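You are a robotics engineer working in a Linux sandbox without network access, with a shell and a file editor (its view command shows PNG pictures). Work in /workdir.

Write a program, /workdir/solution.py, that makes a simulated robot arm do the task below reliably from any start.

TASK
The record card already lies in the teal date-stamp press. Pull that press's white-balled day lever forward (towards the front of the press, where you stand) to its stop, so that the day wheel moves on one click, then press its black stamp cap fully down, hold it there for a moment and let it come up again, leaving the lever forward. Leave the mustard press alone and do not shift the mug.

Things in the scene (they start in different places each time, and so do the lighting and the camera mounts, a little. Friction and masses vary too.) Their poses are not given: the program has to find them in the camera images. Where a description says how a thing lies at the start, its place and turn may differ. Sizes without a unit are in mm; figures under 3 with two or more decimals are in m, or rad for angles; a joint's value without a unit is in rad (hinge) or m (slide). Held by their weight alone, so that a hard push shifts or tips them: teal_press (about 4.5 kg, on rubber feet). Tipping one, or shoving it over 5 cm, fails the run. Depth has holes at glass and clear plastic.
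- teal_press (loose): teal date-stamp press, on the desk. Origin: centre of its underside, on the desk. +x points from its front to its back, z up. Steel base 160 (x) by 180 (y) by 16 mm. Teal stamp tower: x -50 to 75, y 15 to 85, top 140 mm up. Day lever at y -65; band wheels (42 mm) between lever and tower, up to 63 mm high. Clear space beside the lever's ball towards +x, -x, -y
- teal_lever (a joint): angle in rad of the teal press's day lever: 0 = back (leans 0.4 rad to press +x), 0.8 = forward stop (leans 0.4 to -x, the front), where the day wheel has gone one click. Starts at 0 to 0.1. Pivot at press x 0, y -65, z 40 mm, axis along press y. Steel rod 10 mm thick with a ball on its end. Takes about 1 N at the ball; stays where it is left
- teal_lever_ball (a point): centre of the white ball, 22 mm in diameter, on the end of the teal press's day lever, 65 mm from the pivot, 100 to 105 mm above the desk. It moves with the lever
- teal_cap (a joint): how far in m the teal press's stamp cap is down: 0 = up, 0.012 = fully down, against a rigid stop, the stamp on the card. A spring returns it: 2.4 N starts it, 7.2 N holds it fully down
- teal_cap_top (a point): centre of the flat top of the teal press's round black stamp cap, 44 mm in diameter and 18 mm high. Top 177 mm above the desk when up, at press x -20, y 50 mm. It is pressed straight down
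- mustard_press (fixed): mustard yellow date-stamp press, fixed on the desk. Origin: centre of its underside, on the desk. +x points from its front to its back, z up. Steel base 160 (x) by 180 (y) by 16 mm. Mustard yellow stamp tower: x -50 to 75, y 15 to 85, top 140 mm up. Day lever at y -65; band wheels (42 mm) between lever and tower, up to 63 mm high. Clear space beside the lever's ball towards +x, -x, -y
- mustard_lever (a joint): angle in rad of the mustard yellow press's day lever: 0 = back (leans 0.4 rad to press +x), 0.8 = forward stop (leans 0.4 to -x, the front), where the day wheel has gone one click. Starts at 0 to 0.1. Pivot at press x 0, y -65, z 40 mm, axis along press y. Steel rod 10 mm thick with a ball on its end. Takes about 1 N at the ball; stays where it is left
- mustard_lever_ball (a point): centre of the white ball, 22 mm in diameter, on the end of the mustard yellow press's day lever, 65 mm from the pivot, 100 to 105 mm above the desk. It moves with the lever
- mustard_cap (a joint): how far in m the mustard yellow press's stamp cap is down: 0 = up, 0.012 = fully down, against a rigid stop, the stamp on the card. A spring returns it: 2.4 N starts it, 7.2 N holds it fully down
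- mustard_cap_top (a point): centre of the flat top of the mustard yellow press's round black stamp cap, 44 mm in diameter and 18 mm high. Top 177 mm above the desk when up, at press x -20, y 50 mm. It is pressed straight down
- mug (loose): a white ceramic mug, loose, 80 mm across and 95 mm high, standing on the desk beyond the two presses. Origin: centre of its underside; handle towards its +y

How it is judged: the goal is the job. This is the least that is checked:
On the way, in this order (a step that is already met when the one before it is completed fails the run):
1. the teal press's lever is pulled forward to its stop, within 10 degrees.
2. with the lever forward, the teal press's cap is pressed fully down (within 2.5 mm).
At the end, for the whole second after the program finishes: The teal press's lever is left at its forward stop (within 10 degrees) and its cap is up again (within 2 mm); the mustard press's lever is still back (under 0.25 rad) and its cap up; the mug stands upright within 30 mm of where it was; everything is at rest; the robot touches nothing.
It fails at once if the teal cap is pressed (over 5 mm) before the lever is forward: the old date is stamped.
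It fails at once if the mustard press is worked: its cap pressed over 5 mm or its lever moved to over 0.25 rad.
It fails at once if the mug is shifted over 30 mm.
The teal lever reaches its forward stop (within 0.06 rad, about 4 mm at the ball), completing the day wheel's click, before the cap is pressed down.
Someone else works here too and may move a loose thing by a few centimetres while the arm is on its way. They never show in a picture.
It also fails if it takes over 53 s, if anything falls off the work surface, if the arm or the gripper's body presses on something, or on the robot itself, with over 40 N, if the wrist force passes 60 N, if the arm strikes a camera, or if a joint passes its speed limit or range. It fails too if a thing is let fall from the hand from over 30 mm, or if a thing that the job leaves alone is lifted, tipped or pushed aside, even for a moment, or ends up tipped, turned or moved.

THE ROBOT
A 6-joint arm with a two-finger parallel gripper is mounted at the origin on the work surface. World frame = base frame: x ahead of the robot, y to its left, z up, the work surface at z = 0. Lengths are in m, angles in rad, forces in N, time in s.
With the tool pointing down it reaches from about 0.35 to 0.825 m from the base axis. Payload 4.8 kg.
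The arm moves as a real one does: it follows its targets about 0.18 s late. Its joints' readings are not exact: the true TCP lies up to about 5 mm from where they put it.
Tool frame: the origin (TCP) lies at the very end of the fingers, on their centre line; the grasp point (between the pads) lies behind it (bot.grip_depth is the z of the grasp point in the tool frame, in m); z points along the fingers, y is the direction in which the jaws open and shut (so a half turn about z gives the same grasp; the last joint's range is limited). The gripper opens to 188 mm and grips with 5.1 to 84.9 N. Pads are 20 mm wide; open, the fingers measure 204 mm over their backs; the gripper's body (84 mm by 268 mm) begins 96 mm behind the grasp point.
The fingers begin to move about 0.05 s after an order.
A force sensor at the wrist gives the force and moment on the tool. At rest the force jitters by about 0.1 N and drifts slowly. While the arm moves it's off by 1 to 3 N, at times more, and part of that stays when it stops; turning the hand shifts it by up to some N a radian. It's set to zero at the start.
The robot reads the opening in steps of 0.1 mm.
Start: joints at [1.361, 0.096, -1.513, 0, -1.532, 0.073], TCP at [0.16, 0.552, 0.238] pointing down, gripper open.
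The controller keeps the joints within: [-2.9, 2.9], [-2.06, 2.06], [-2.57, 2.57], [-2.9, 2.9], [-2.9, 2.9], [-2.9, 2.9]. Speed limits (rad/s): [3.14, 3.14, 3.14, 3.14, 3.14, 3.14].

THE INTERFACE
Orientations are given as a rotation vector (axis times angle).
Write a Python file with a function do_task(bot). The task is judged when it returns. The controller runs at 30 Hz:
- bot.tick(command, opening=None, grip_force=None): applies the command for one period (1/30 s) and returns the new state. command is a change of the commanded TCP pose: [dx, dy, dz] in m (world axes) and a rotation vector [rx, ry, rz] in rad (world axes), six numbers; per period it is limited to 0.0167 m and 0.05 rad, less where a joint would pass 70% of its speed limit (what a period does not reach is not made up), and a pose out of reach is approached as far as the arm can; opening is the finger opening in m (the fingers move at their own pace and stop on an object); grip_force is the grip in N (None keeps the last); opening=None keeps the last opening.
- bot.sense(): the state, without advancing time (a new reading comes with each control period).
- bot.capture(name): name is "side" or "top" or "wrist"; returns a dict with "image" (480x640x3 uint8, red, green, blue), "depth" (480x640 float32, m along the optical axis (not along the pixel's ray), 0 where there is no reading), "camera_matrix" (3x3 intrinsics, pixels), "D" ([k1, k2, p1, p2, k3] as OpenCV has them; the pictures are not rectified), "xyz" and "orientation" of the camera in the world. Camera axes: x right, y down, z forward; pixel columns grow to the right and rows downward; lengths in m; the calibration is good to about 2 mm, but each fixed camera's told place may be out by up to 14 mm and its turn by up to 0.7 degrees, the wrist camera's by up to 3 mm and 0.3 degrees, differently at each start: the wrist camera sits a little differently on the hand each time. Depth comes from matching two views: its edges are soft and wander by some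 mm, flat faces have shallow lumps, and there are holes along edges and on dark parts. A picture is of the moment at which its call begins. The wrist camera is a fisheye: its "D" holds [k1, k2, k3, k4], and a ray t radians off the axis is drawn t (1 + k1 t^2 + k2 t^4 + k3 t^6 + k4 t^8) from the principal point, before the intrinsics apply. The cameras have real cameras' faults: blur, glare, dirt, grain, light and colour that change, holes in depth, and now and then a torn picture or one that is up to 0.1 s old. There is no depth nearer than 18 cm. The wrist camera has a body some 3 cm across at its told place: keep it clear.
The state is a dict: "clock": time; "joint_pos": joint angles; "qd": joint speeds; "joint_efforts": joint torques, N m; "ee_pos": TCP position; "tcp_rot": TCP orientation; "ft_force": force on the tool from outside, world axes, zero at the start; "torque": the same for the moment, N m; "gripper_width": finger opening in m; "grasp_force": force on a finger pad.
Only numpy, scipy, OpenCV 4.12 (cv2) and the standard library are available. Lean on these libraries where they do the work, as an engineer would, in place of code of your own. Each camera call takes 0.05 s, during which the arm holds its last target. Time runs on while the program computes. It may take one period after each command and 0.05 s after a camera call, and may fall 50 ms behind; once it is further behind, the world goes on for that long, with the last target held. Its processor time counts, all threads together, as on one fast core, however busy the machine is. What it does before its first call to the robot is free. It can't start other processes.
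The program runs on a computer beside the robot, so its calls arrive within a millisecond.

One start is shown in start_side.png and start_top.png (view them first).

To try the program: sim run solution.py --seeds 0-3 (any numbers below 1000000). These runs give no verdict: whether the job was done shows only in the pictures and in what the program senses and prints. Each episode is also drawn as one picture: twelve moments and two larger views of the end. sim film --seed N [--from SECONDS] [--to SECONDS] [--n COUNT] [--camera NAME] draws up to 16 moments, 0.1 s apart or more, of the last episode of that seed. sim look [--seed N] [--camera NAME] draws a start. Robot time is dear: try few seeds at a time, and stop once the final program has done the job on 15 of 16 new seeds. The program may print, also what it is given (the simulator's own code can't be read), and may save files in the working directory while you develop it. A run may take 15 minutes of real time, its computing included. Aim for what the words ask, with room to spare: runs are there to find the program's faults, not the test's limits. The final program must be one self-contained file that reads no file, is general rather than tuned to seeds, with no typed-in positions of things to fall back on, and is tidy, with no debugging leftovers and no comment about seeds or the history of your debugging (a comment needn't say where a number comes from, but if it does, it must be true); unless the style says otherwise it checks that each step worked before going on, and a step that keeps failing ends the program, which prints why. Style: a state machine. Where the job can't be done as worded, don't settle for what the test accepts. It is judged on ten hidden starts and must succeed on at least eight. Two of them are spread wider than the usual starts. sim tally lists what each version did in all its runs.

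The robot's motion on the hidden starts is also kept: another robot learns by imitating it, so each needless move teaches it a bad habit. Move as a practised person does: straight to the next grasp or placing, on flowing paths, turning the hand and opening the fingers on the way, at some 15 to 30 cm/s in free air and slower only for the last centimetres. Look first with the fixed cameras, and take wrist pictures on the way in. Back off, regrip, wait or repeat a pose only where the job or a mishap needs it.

View /workdir/start_side.png

View /workdir/start_top.png

```bash
cd /workdir; ls -la; sim --help; sim run --help; sim look --help; nproc; python3 -c "import matplotlib; print('mpl')"; python3 -V
```

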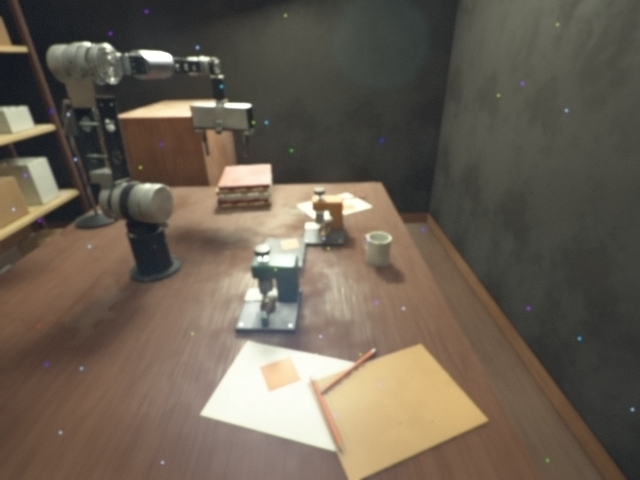

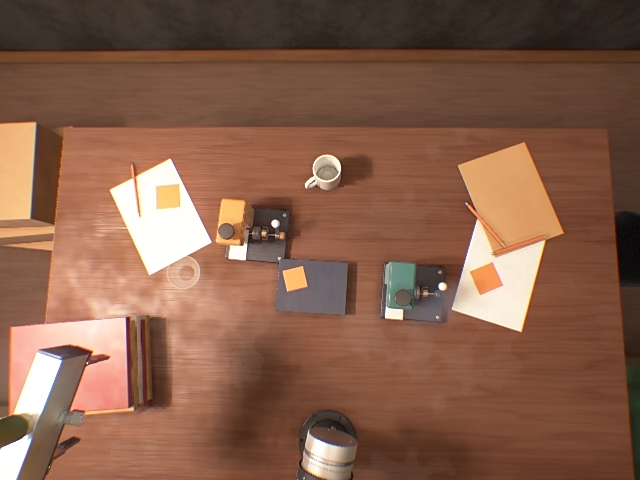

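```text
total 708
drwxr-xr-x  3 agent agent   4096 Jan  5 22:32 .
drwxr-xr-x 23 root  root    4096 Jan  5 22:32 ..
drwxr-xr-x  2 agent agent   4096 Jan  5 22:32 pics
-rw-r--r--  1 agent agent 353835 Jan  1  1970 start_side.png
-rw-r--r--  1 agent agent 352532 Jan  1  1970 start_top.png
usage: sim [-h] {run,look,film,tally} ...

positional arguments:
  {run,look,film,tally}

options:
  -h, --help            show this help message and exit
usage: sim run [-h] [--seeds SEEDS] [--film] program

positional arguments:
  program

options:
  -h, --help     show this help message and exit
  --seeds SEEDS
  --film
usage: sim look [-h] [--seed SEED] [--camera CAMERA]

options:
  -h, --help       show this help message and exit
  --seed SEED
  --camera CAMERA
4
Python 3.13.15
Traceback (most recent call last):
  File "<string>", line 1, in <module>
    import matplotlib; print('mpl')
    ^^^^^^^^^^^^^^^^^
ModuleNotFoundError: No module named 'matplotlib'
```

```bash
cd /workdir; mkdir -p data; cat > grab.py <<'E'
import numpy as np, pickle, time
def do_task(bot):
    d={n:bot.capture(n) for n in ("top","side","wrist")}
    d['top2']=bot.capture('top')
    d['s']=bot.sense()
    np.set_printoptions(precision=4,suppress=True)
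    print(d['s'])
    for n in ("top","side","wrist"):
        print(n,{k:v for k,v in d[n].items() if k not in('image','depth')})
    f='data/g_%d.pkl'%int(abs(d['top']['xyz'][0])*1e6)
    print(f)
    pickle.dump(d,open(f,'wb'))
E
sim run grab.py --seeds 0-5; ls data pics; sim tally
```

```text
seed 0: ran (1.5 s)
  peaks (forces smoothed over 0.04 s; joint_speed as a share of its limit): {'wrist_N': 0.07, 'joint_speed': 0.0}
  printed:
    {'clock': 0.2, 'joint_pos': array([ 1.3604,  0.1013, -1.5132,  0.0047, -1.5286,  0.0734]), 'qd': array([ 0.0008,  0.0004,  0.0005, -0.0004,  0.0007,  0.0008]), 'joint_efforts': array([  0.019 , -22.5164,  25.8218,  -1.2391,   0.0647,  -0.0236]), 'ee_pos': array([0.1593, 0.5537, 0.2354]), 'tcp_rot': array([-2.5113, -1.8832,  0.0065]), 'ft_force': array([-0.2016, -0.031 , -0.2097]), 'torque': array([0.0032, 0.0153, 0.0017]), 'grasp_force': 0.0, 'gripper_width': 0.188155}
    top {'camera_matrix': array([[431.4   ,   0.    , 329.1467],
           [  0.    , 430.9333, 240.1   ],
           [  0.    ,   0.    ,   1.    ]]), 'D': array([-0.0546,  0.0641,  0.0003, -0.    , -0.0207]), 'xyz': array([ 0.4213, -0.0244,  1.2584]), 'orientation': array([-2.1393,  2.1672, -0.1463])}
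    side {'camera_matrix': array([[346.9867,   0.    , 322.06  ],
           [  0.    , 346.9867, 235.42  ],
           [  0.    ,   0.    ,   1.    ]]), 'D': array([0., 0., 0., 0., 0.]), 'xyz': array([ 0.5406, -1.0441,  0.6341]), 'orientation': array([-2.0355,  0.0251, -0.0198])}
    wrist {'camera_matrix': array([[247.98 ,   0.   , 318.444],
           [  0.   , 248.108, 239.408],
           [  0.   ,   0.   ,   1.   ]]), 'D': array([-0.0232,  0.0014, -0.0012, -0.0002]), 'xyz': array([0.1994, 0.6204, 0.4367]), 'orientation': array([ 2.8771, -0.4117, -0.0536])}
    data/g_421274.pkl
seed 1: ran (1.5 s)
  peaks (forces smoothed over 0.04 s; joint_speed as a share of its limit): {'wrist_N': 0.07, 'joint_speed': 0.0}
  printed:
    {'clock': 0.2, 'joint_pos': array([ 1.3604,  0.1013, -1.5132,  0.0047, -1.5286,  0.0734]), 'qd': array([-0.0003, -0.0004,  0.0008,  0.0003, -0.0001, -0.0001]), 'joint_efforts': array([ -0.0153, -22.5087,  25.8143,  -1.2352,   0.0784,  -0.0114]), 'ee_pos': array([0.1593, 0.5537, 0.2354]), 'tcp_rot': array([-2.5113, -1.8832,  0.0065]), 'ft_force': array([-0.0602, -0.0661, -0.149 ]), 'torque': array([ 0.0066, -0.0003,  0.0003]), 'grasp_force': 0.0, 'gripper_width': 0.188155}
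    top {'camera_matrix': array([[431.4   ,   0.    , 329.1467],
           [  0.    , 430.9333, 240.1   ],
           [  0.    ,   0.    ,   1.    ]]), 'D': array([-0.0546,  0.0641,  0.0003, -0.    , -0.0207]), 'xyz': array([ 0.3939, -0.0108,  1.2731]), 'orientation': array([-2.1217,  2.1654, -0.1457])}
    side {'camera_matrix': array([[346.9867,   0.    , 322.06  ],
           [  0.    , 346.9867, 235.42  ],
           [  0.    ,   0.    ,   1.    ]]), 'D': array([0., 0., 0., 0., 0.]), 'xyz': array([ 0.5404, -1.0306,  0.6495]), 'orientation': array([-2.0531,  0.0639,  0.0001])}
    wrist {'camera_matrix': array([[247.98 ,   0.   , 318.444],
           [  0.   , 248.108, 239.408],
           [  0.   ,   0.   ,   1.   ]]), 'D': array([-0.0232,  0.0014, -0.0012, -0.0002]), 'xyz': array([0.1994, 0.6204, 0.4367]), 'orientation': array([ 2.8771, -0.4117, -0.0536])}
    data/g_393874.pkl
seed 2: ran (1.5 s)
  peaks (forces smoothed over 0.04 s; joint_speed as a share of its limit): {'wrist_N': 0.07, 'joint_speed': 0.0}
  printed:
    {'clock': 0.2, 'joint_pos': array([ 1.3604,  0.1013, -1.5132,  0.0047, -1.5286,  0.0734]), 'qd': array([-0.0002, -0.0008,  0.0006,  0.0001, -0.0001, -0.0003]), 'joint_efforts': array([ -0.0079, -22.5125,  25.7959,  -1.257 ,   0.118 ,   0.0266]), 'ee_pos': array([0.1593, 0.5537, 0.2354]), 'tcp_rot': array([-2.5113, -1.8832,  0.0065]), 'ft_force': array([-0.1129, -0.1338, -0.24  ]), 'torque': array([ 0.0076, -0.0054, -0.0119]), 'grasp_force': 0.0, 'gripper_width': 0.188155}
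    top {'camera_matrix': array([[431.4   ,   0.    , 329.1467],
           [  0.    , 430.9333, 240.1   ],
           [  0.    ,   0.    ,   1.    ]]), 'D': array([-0.0546,  0.0641,  0.0003, -0.    , -0.0207]), 'xyz': array([0.4123, 0.0023, 1.2873]), 'orientation': array([-2.1749,  2.1426, -0.1791])}
    side {'camera_matrix': array([[346.9867,   0.    , 322.06  ],
           [  0.    , 346.9867, 235.42  ],
           [  0.    ,   0.    ,   1.    ]]), 'D': array([0., 0., 0., 0., 0.]), 'xyz': array([ 0.5389, -1.0217,  0.6726]), 'orientation': array([-2.0738,  0.0288, -0.0407])}
    wrist {'camera_matrix': array([[247.98 ,   0.   , 318.444],
           [  0.   , 248.108, 239.408],
           [  0.   ,   0.   ,   1.   ]]), 'D': array([-0.0232,  0.0014, -0.0012, -0.0002]), 'xyz': array([0.1994, 0.6204, 0.4367]), 'orientation': array([ 2.8771, -0.4117, -0.0536])}
    data/g_412316.pkl
seed 3: ran (1.5 s)
  peaks (forces smoothed over 0.04 s; joint_speed as a share of its limit): {'wrist_N': 0.07, 'joint_speed': 0.0}
  printed:
    {'clock': 0.2, 'joint_pos': array([ 1.3604,  0.1013, -1.5132,  0.0047, -1.5286,  0.0734]), 'qd': array([-0.0005, -0.0003,  0.0009, -0.0004, -0.0005,  0.0004]), 'joint_efforts': array([ -0.0032, -22.5179,  25.8088,  -1.2396,   0.0768,   0.0074]), 'ee_pos': array([0.1593, 0.5537, 0.2354]), 'tcp_rot': array([-2.5113, -1.8832,  0.0065]), 'ft_force': array([ 0.0373, -0.1533,  0.0758]), 'torque': array([0.0095, 0.0026, 0.01  ]), 'grasp_force': 0.0, 'gripper_width': 0.188155}
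    top {'camera_matrix': array([[431.4   ,   0.    , 329.1467],
           [  0.    , 430.9333, 240.1   ],
           [  0.    ,   0.    ,   1.    ]]), 'D': array([-0.0546,  0.0641,  0.0003, -0.    , -0.0207]), 'xyz': array([ 0.4244, -0.014 ,  1.2866]), 'orientation': array([-2.1889,  2.1382, -0.1123])}
    side {'camera_matrix': array([[346.9867,   0.    , 322.06  ],
           [  0.    , 346.9867, 235.42  ],
           [  0.    ,   0.    ,   1.    ]]), 'D': array([0., 0., 0., 0., 0.]), 'xyz': array([ 0.52  , -1.0126,  0.6385]), 'orientation': array([-2.0494,  0.0309, -0.0351])}
    wrist {'camera_matrix': array([[247.98 ,   0.   , 318.444],
           [  0.   , 248.108, 239.408],
           [  0.   ,   0.   ,   1.   ]]), 'D': array([-0.0232,  0.0014, -0.0012, -0.0002]), 'xyz': array([0.1994, 0.6204, 0.4367]), 'orientation': array([ 2.8771, -0.4117, -0.0536])}
    data/g_424415.pkl
seed 4: ran (1.5 s)
  peaks (forces smoothed over 0.04 s; joint_speed as a share of its limit): {'wrist_N': 0.07, 'joint_speed': 0.0}
  printed:
    {'clock': 0.2, 'joint_pos': array([ 1.3604,  0.1013, -1.5132,  0.0047, -1.5286,  0.0734]), 'qd': array([ 0.001 , -0.0006,  0.0007, -0.0004, -0.0003, -0.0004]), 'joint_efforts': array([ -0.0098, -22.5662,  25.8037,  -1.2418,   0.0385,  -0.0159]), 'ee_pos': array([0.1593, 0.5537, 0.2354]), 'tcp_rot': array([-2.5113, -1.8832,  0.0065]), 'ft_force': array([ 0.1308, -0.0253, -0.171 ]), 'torque': array([ 0.0176,  0.0026, -0.0096]), 'grasp_force': 0.0, 'gripper_width': 0.188155}
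    top {'camera_matrix': array([[431.4   ,   0.    , 329.1467],
           [  0.    , 430.9333, 240.1   ],
           [  0.    ,   0.    ,   1.    ]]), 'D': array([-0.0546,  0.0641,  0.0003, -0.    , -0.0207]), 'xyz': array([ 0.3966, -0.0251,  1.273 ]), 'orientation': array([-2.1447,  2.1329, -0.1386])}
    side {'camera_matrix': array([[346.9867,   0.    , 322.06  ],
           [  0.    , 346.9867, 235.42  ],
           [  0.    ,   0.    ,   1.    ]]), 'D': array([0., 0., 0., 0., 0.]), 'xyz': array([ 0.5557, -1.0605,  0.6642]), 'orientation': array([-2.0479, -0.013 ,  0.0113])}
    wrist {'camera_matrix': array([[247.98 ,   0.   , 318.444],
           [  0.   , 248.108, 239.408],
           [  0.   ,   0.   ,   1.   ]]), 'D': array([-0.0232,  0.0014, -0.0012, -0.0002]), 'xyz': array([0.1994, 0.6204, 0.4367]), 'orientation': array([ 2.8771, -0.4117, -0.0536])}
    data/g_396570.pkl
seed 5: ran (1.5 s)
  peaks (forces smoothed over 0.04 s; joint_speed as a share of its limit): {'wrist_N': 0.07, 'joint_speed': 0.0}
  printed:
    {'clock': 0.2, 'joint_pos': array([ 1.3604,  0.1013, -1.5132,  0.0047, -1.5286,  0.0734]), 'qd': array([ 0.0007,  0.0004,  0.0001,  0.0014, -0.0008,  0.0001]), 'joint_efforts': array([  0.0077, -22.5272,  25.8178,  -1.2515,   0.0743,  -0.0157]), 'ee_pos': array([0.1593, 0.5537, 0.2354]), 'tcp_rot': array([-2.5113, -1.8832,  0.0065]), 'ft_force': array([-0.038 , -0.1172,  0.1485]), 'torque': array([0.0065, 0.0085, 0.0072]), 'grasp_force': 0.0, 'gripper_width': 0.188155}
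    top {'camera_matrix': array([[431.4   ,   0.    , 329.1467],
           [  0.    , 430.9333, 240.1   ],
           [  0.    ,   0.    ,   1.    ]]), 'D': array([-0.0546,  0.0641,  0.0003, -0.    , -0.0207]), 'xyz': array([ 0.408 , -0.0016,  1.263 ]), 'orientation': array([-2.14  ,  2.1841, -0.1616])}
    side {'camera_matrix': array([[346.9867,   0.    , 322.06  ],
           [  0.    , 346.9867, 235.42  ],
           [  0.    ,   0.    ,   1.    ]]), 'D': array([0., 0., 0., 0., 0.]), 'xyz': array([ 0.519 , -1.0347,  0.6593]), 'orientation': array([-2.0323,  0.0599, -0.0071])}
    wrist {'camera_matrix': array([[247.98 ,   0.   , 318.444],
           [  0.   , 248.108, 239.408],
           [  0.   ,   0.   ,   1.   ]]), 'D': array([-0.0232,  0.0014, -0.0012, -0.0002]), 'xyz': array([0.1994, 0.6204, 0.4367]), 'orientation': array([ 2.8771, -0.4117, -0.0536])}
    data/g_407981.pkl
6 run
data:
g_393874.pkl
g_396570.pkl
g_407981.pkl
g_412316.pkl
g_421274.pkl
g_424415.pkl

pics:
version 1, grab.py: 6 runs, on seeds 0-5; peak wrist force 0 N, highest fall 0 mm, largest shift of a thing to be left alone 0 mm
The program as it stands hasn't run.
```

```bash
cd /workdir; for s in 6 7 8 9 10 11 12 13 14 15 16 17; do sim look --seed $s --camera top; done; ls pics; cat > v.py <<'E'
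import pickle,glob,cv2,numpy as np
fs=sorted(glob.glob('data/g_*.pkl'))
ds=[pickle.load(open(f,'rb')) for f in fs]
cv2.imwrite('a.png',np.vstack([np.hstack([d['top']['image'][...,::-1] for d in ds[i:i+3]]) for i in (0,3)]))
def col(z,a,b): 
    c=cv2.applyColorMap(np.clip((z-a)/(b-a)*255,0,255).astype('u1'),cv2.COLORMAP_TURBO); c[z==0]=0; return c
d=ds[0]
cv2.imwrite('b.png',np.vstack([np.hstack([d[n]['image'][...,::-1] for n in('top','side','wrist')]),np.hstack([col(d['top']['depth'],1.0,1.35),col(d['side']['depth'],.6,1.8),col(d['wrist']['depth'],.1,.6)])]))
E
python3 v.py
```

View /workdir/a.png

View /workdir/b.png

```text
picture: /workdir/pics/look_1.png
picture: /workdir/pics/look_2.png
picture: /workdir/pics/look_3.png
picture: /workdir/pics/look_4.png
picture: /workdir/pics/look_5.png
picture: /workdir/pics/look_6.png
picture: /workdir/pics/look_7.png
picture: /workdir/pics/look_8.png
picture: /workdir/pics/look_9.png
picture: /workdir/pics/look_10.png
picture: /workdir/pics/look_11.png
picture: /workdir/pics/look_12.png
look_1.png
look_10.png
look_11.png
look_12.png
look_2.png
look_3.png
look_4.png
look_5.png
look_6.png
look_7.png
look_8.png
look_9.png
```

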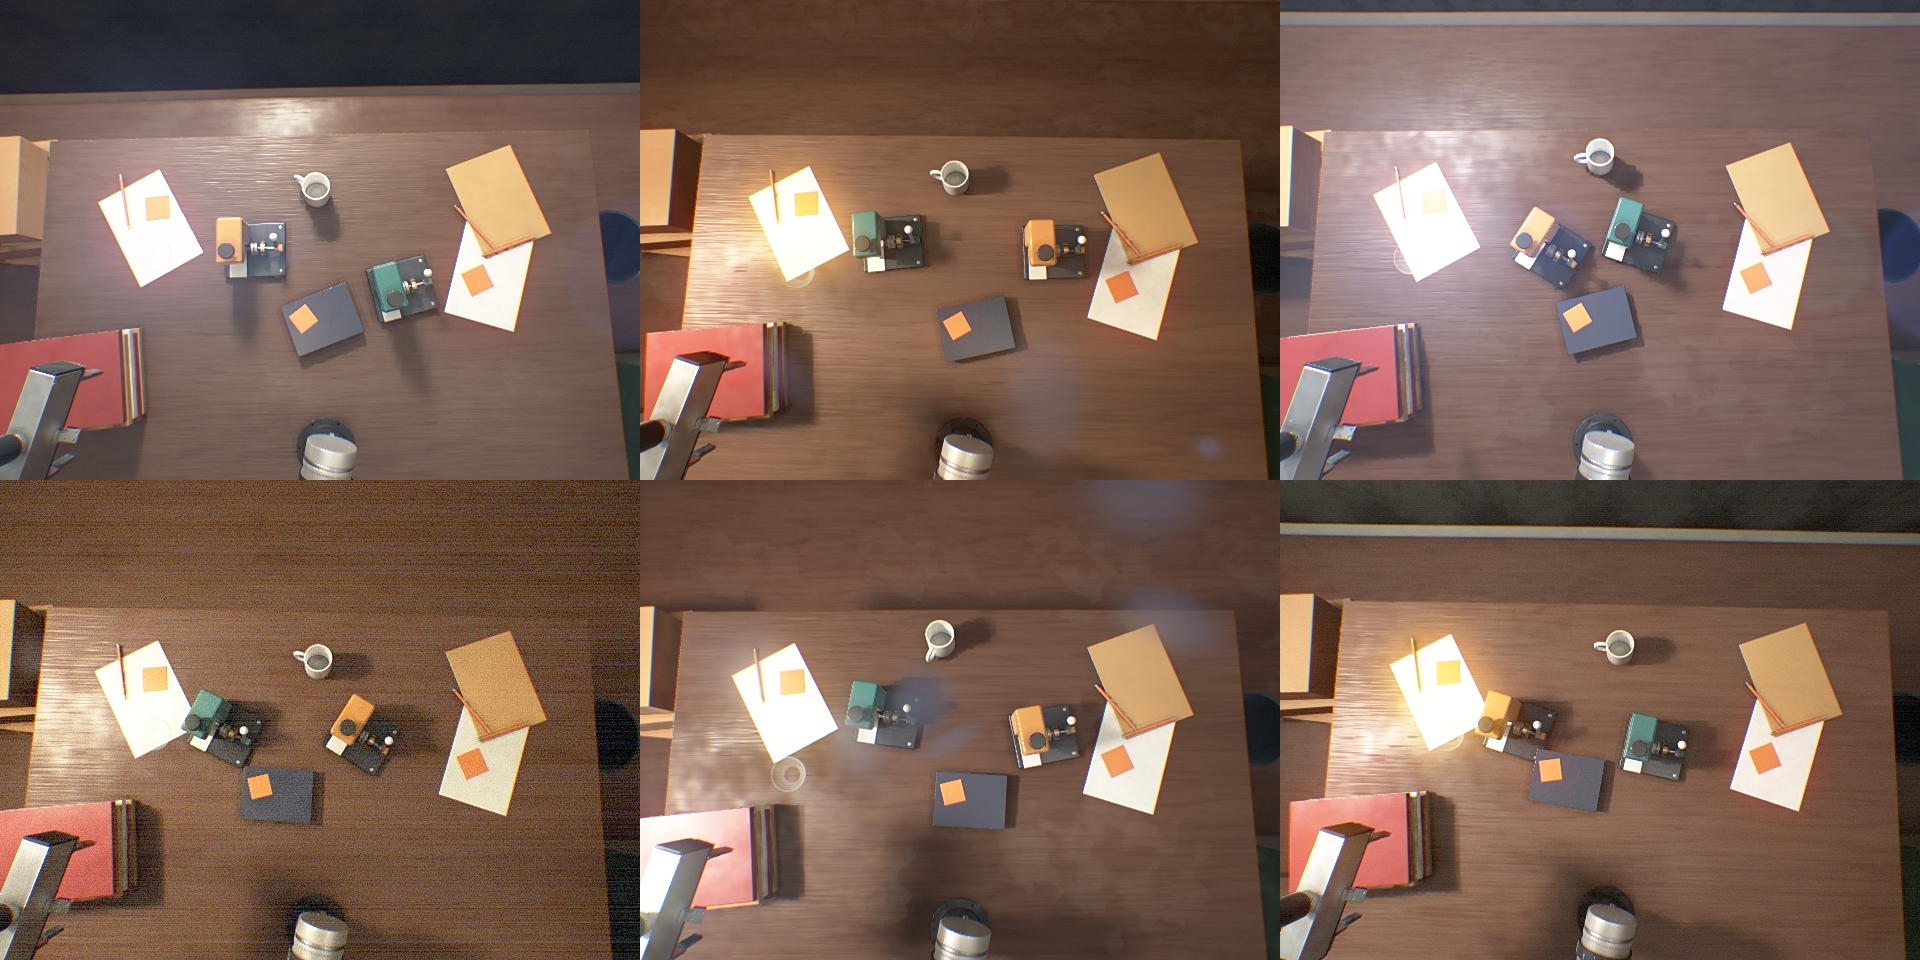

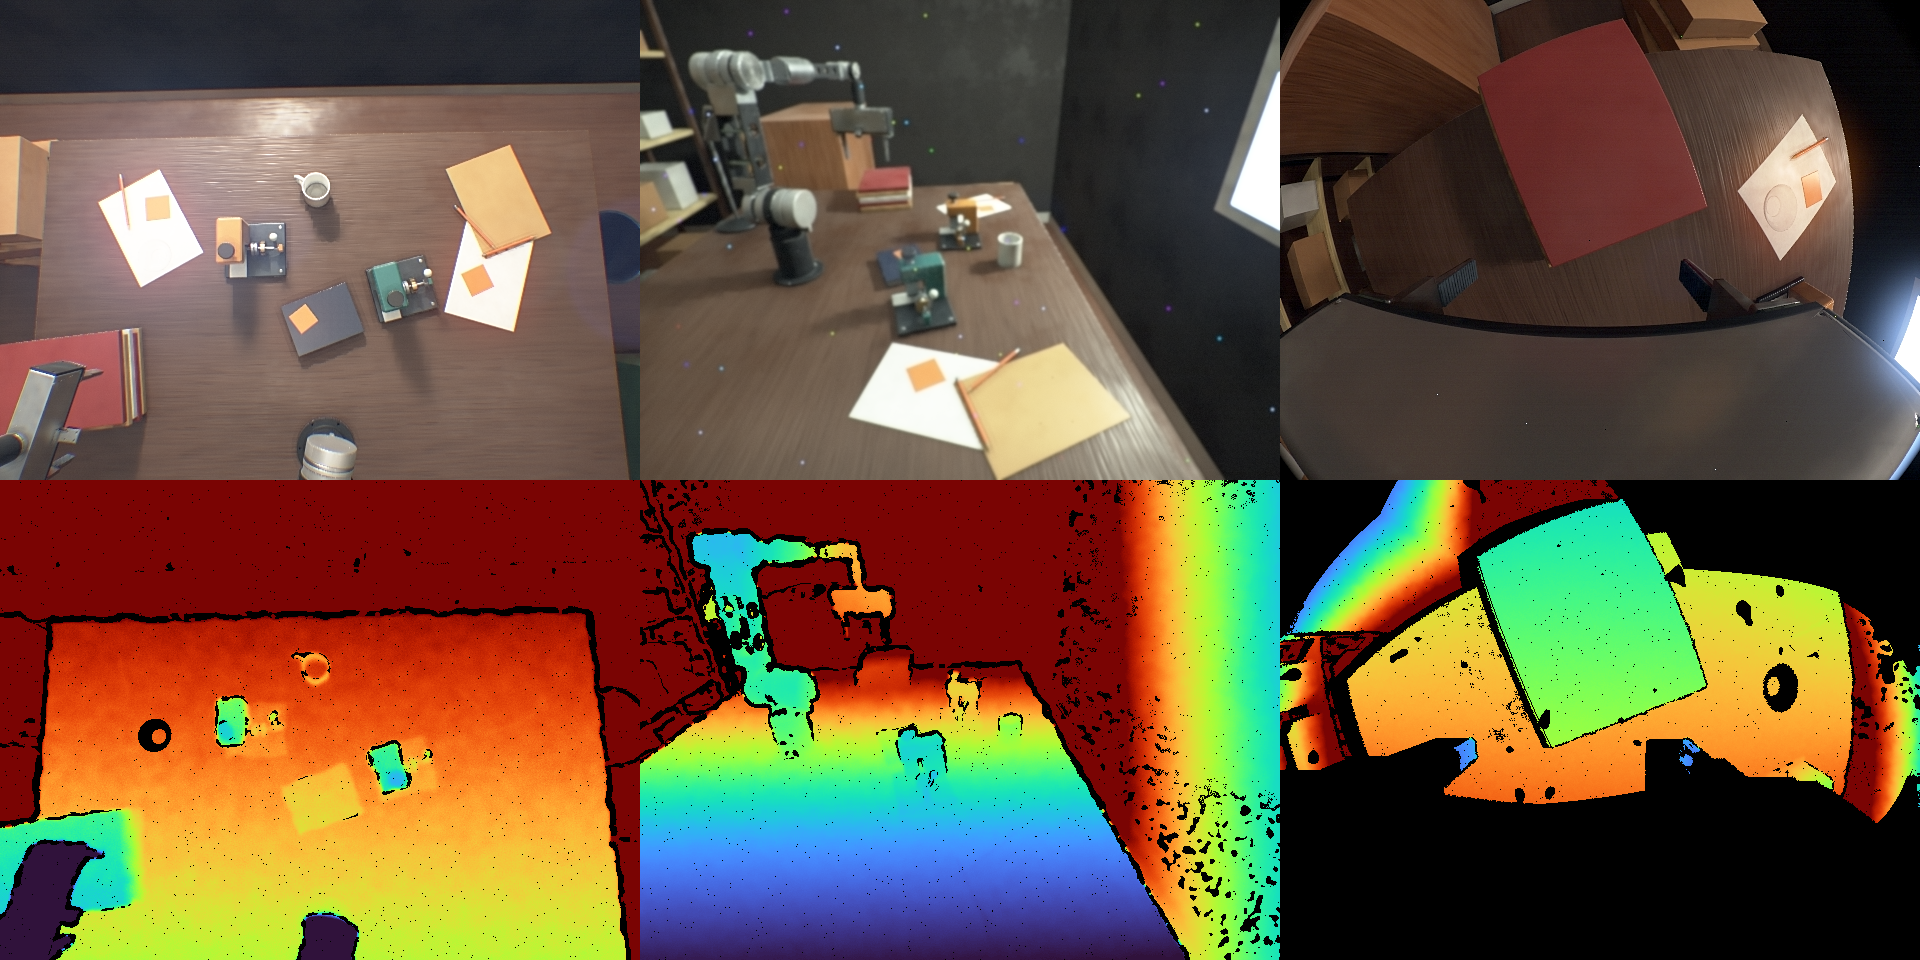

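```bash
cd /workdir; cat > v2.py <<'E'
import cv2,numpy as np,pickle,glob
from scipy.spatial.transform import Rotation as R
im=[cv2.imread(f'pics/look_{i}.png') for i in range(1,13)]
print(im[0].shape)
im=[cv2.resize(i[120:380,130:510],None,fx=1.65,fy=1.65) for i in im]
cv2.imwrite('a.png',np.vstack([np.hstack(im[i:i+3]) for i in range(0,12,3)]))
d=pickle.load(open(sorted(glob.glob('data/g*'))[0],'rb'))
np.set_printoptions(precision=4,suppress=True)
Rt=R.from_rotvec(d['s']['tcp_rot']).as_matrix();print(Rt)
print(Rt.T@(d['wrist']['xyz']-d['s']['ee_pos']));print(Rt.T@R.from_rotvec(d['wrist']['orientation']).as_matrix())
E
python3 v2.py
```

View /workdir/a.png

```text
(480, 640, 3)
[[ 0.2801  0.96   -0.0049]
 [ 0.96   -0.2801 -0.0004]
 [-0.0017 -0.0046 -1.    ]]
[ 0.0749  0.0189 -0.2015]
[[-0.0007 -0.9723 -0.2336]
 [ 1.     -0.001   0.0013]
 [-0.0015 -0.2336  0.9723]]
```

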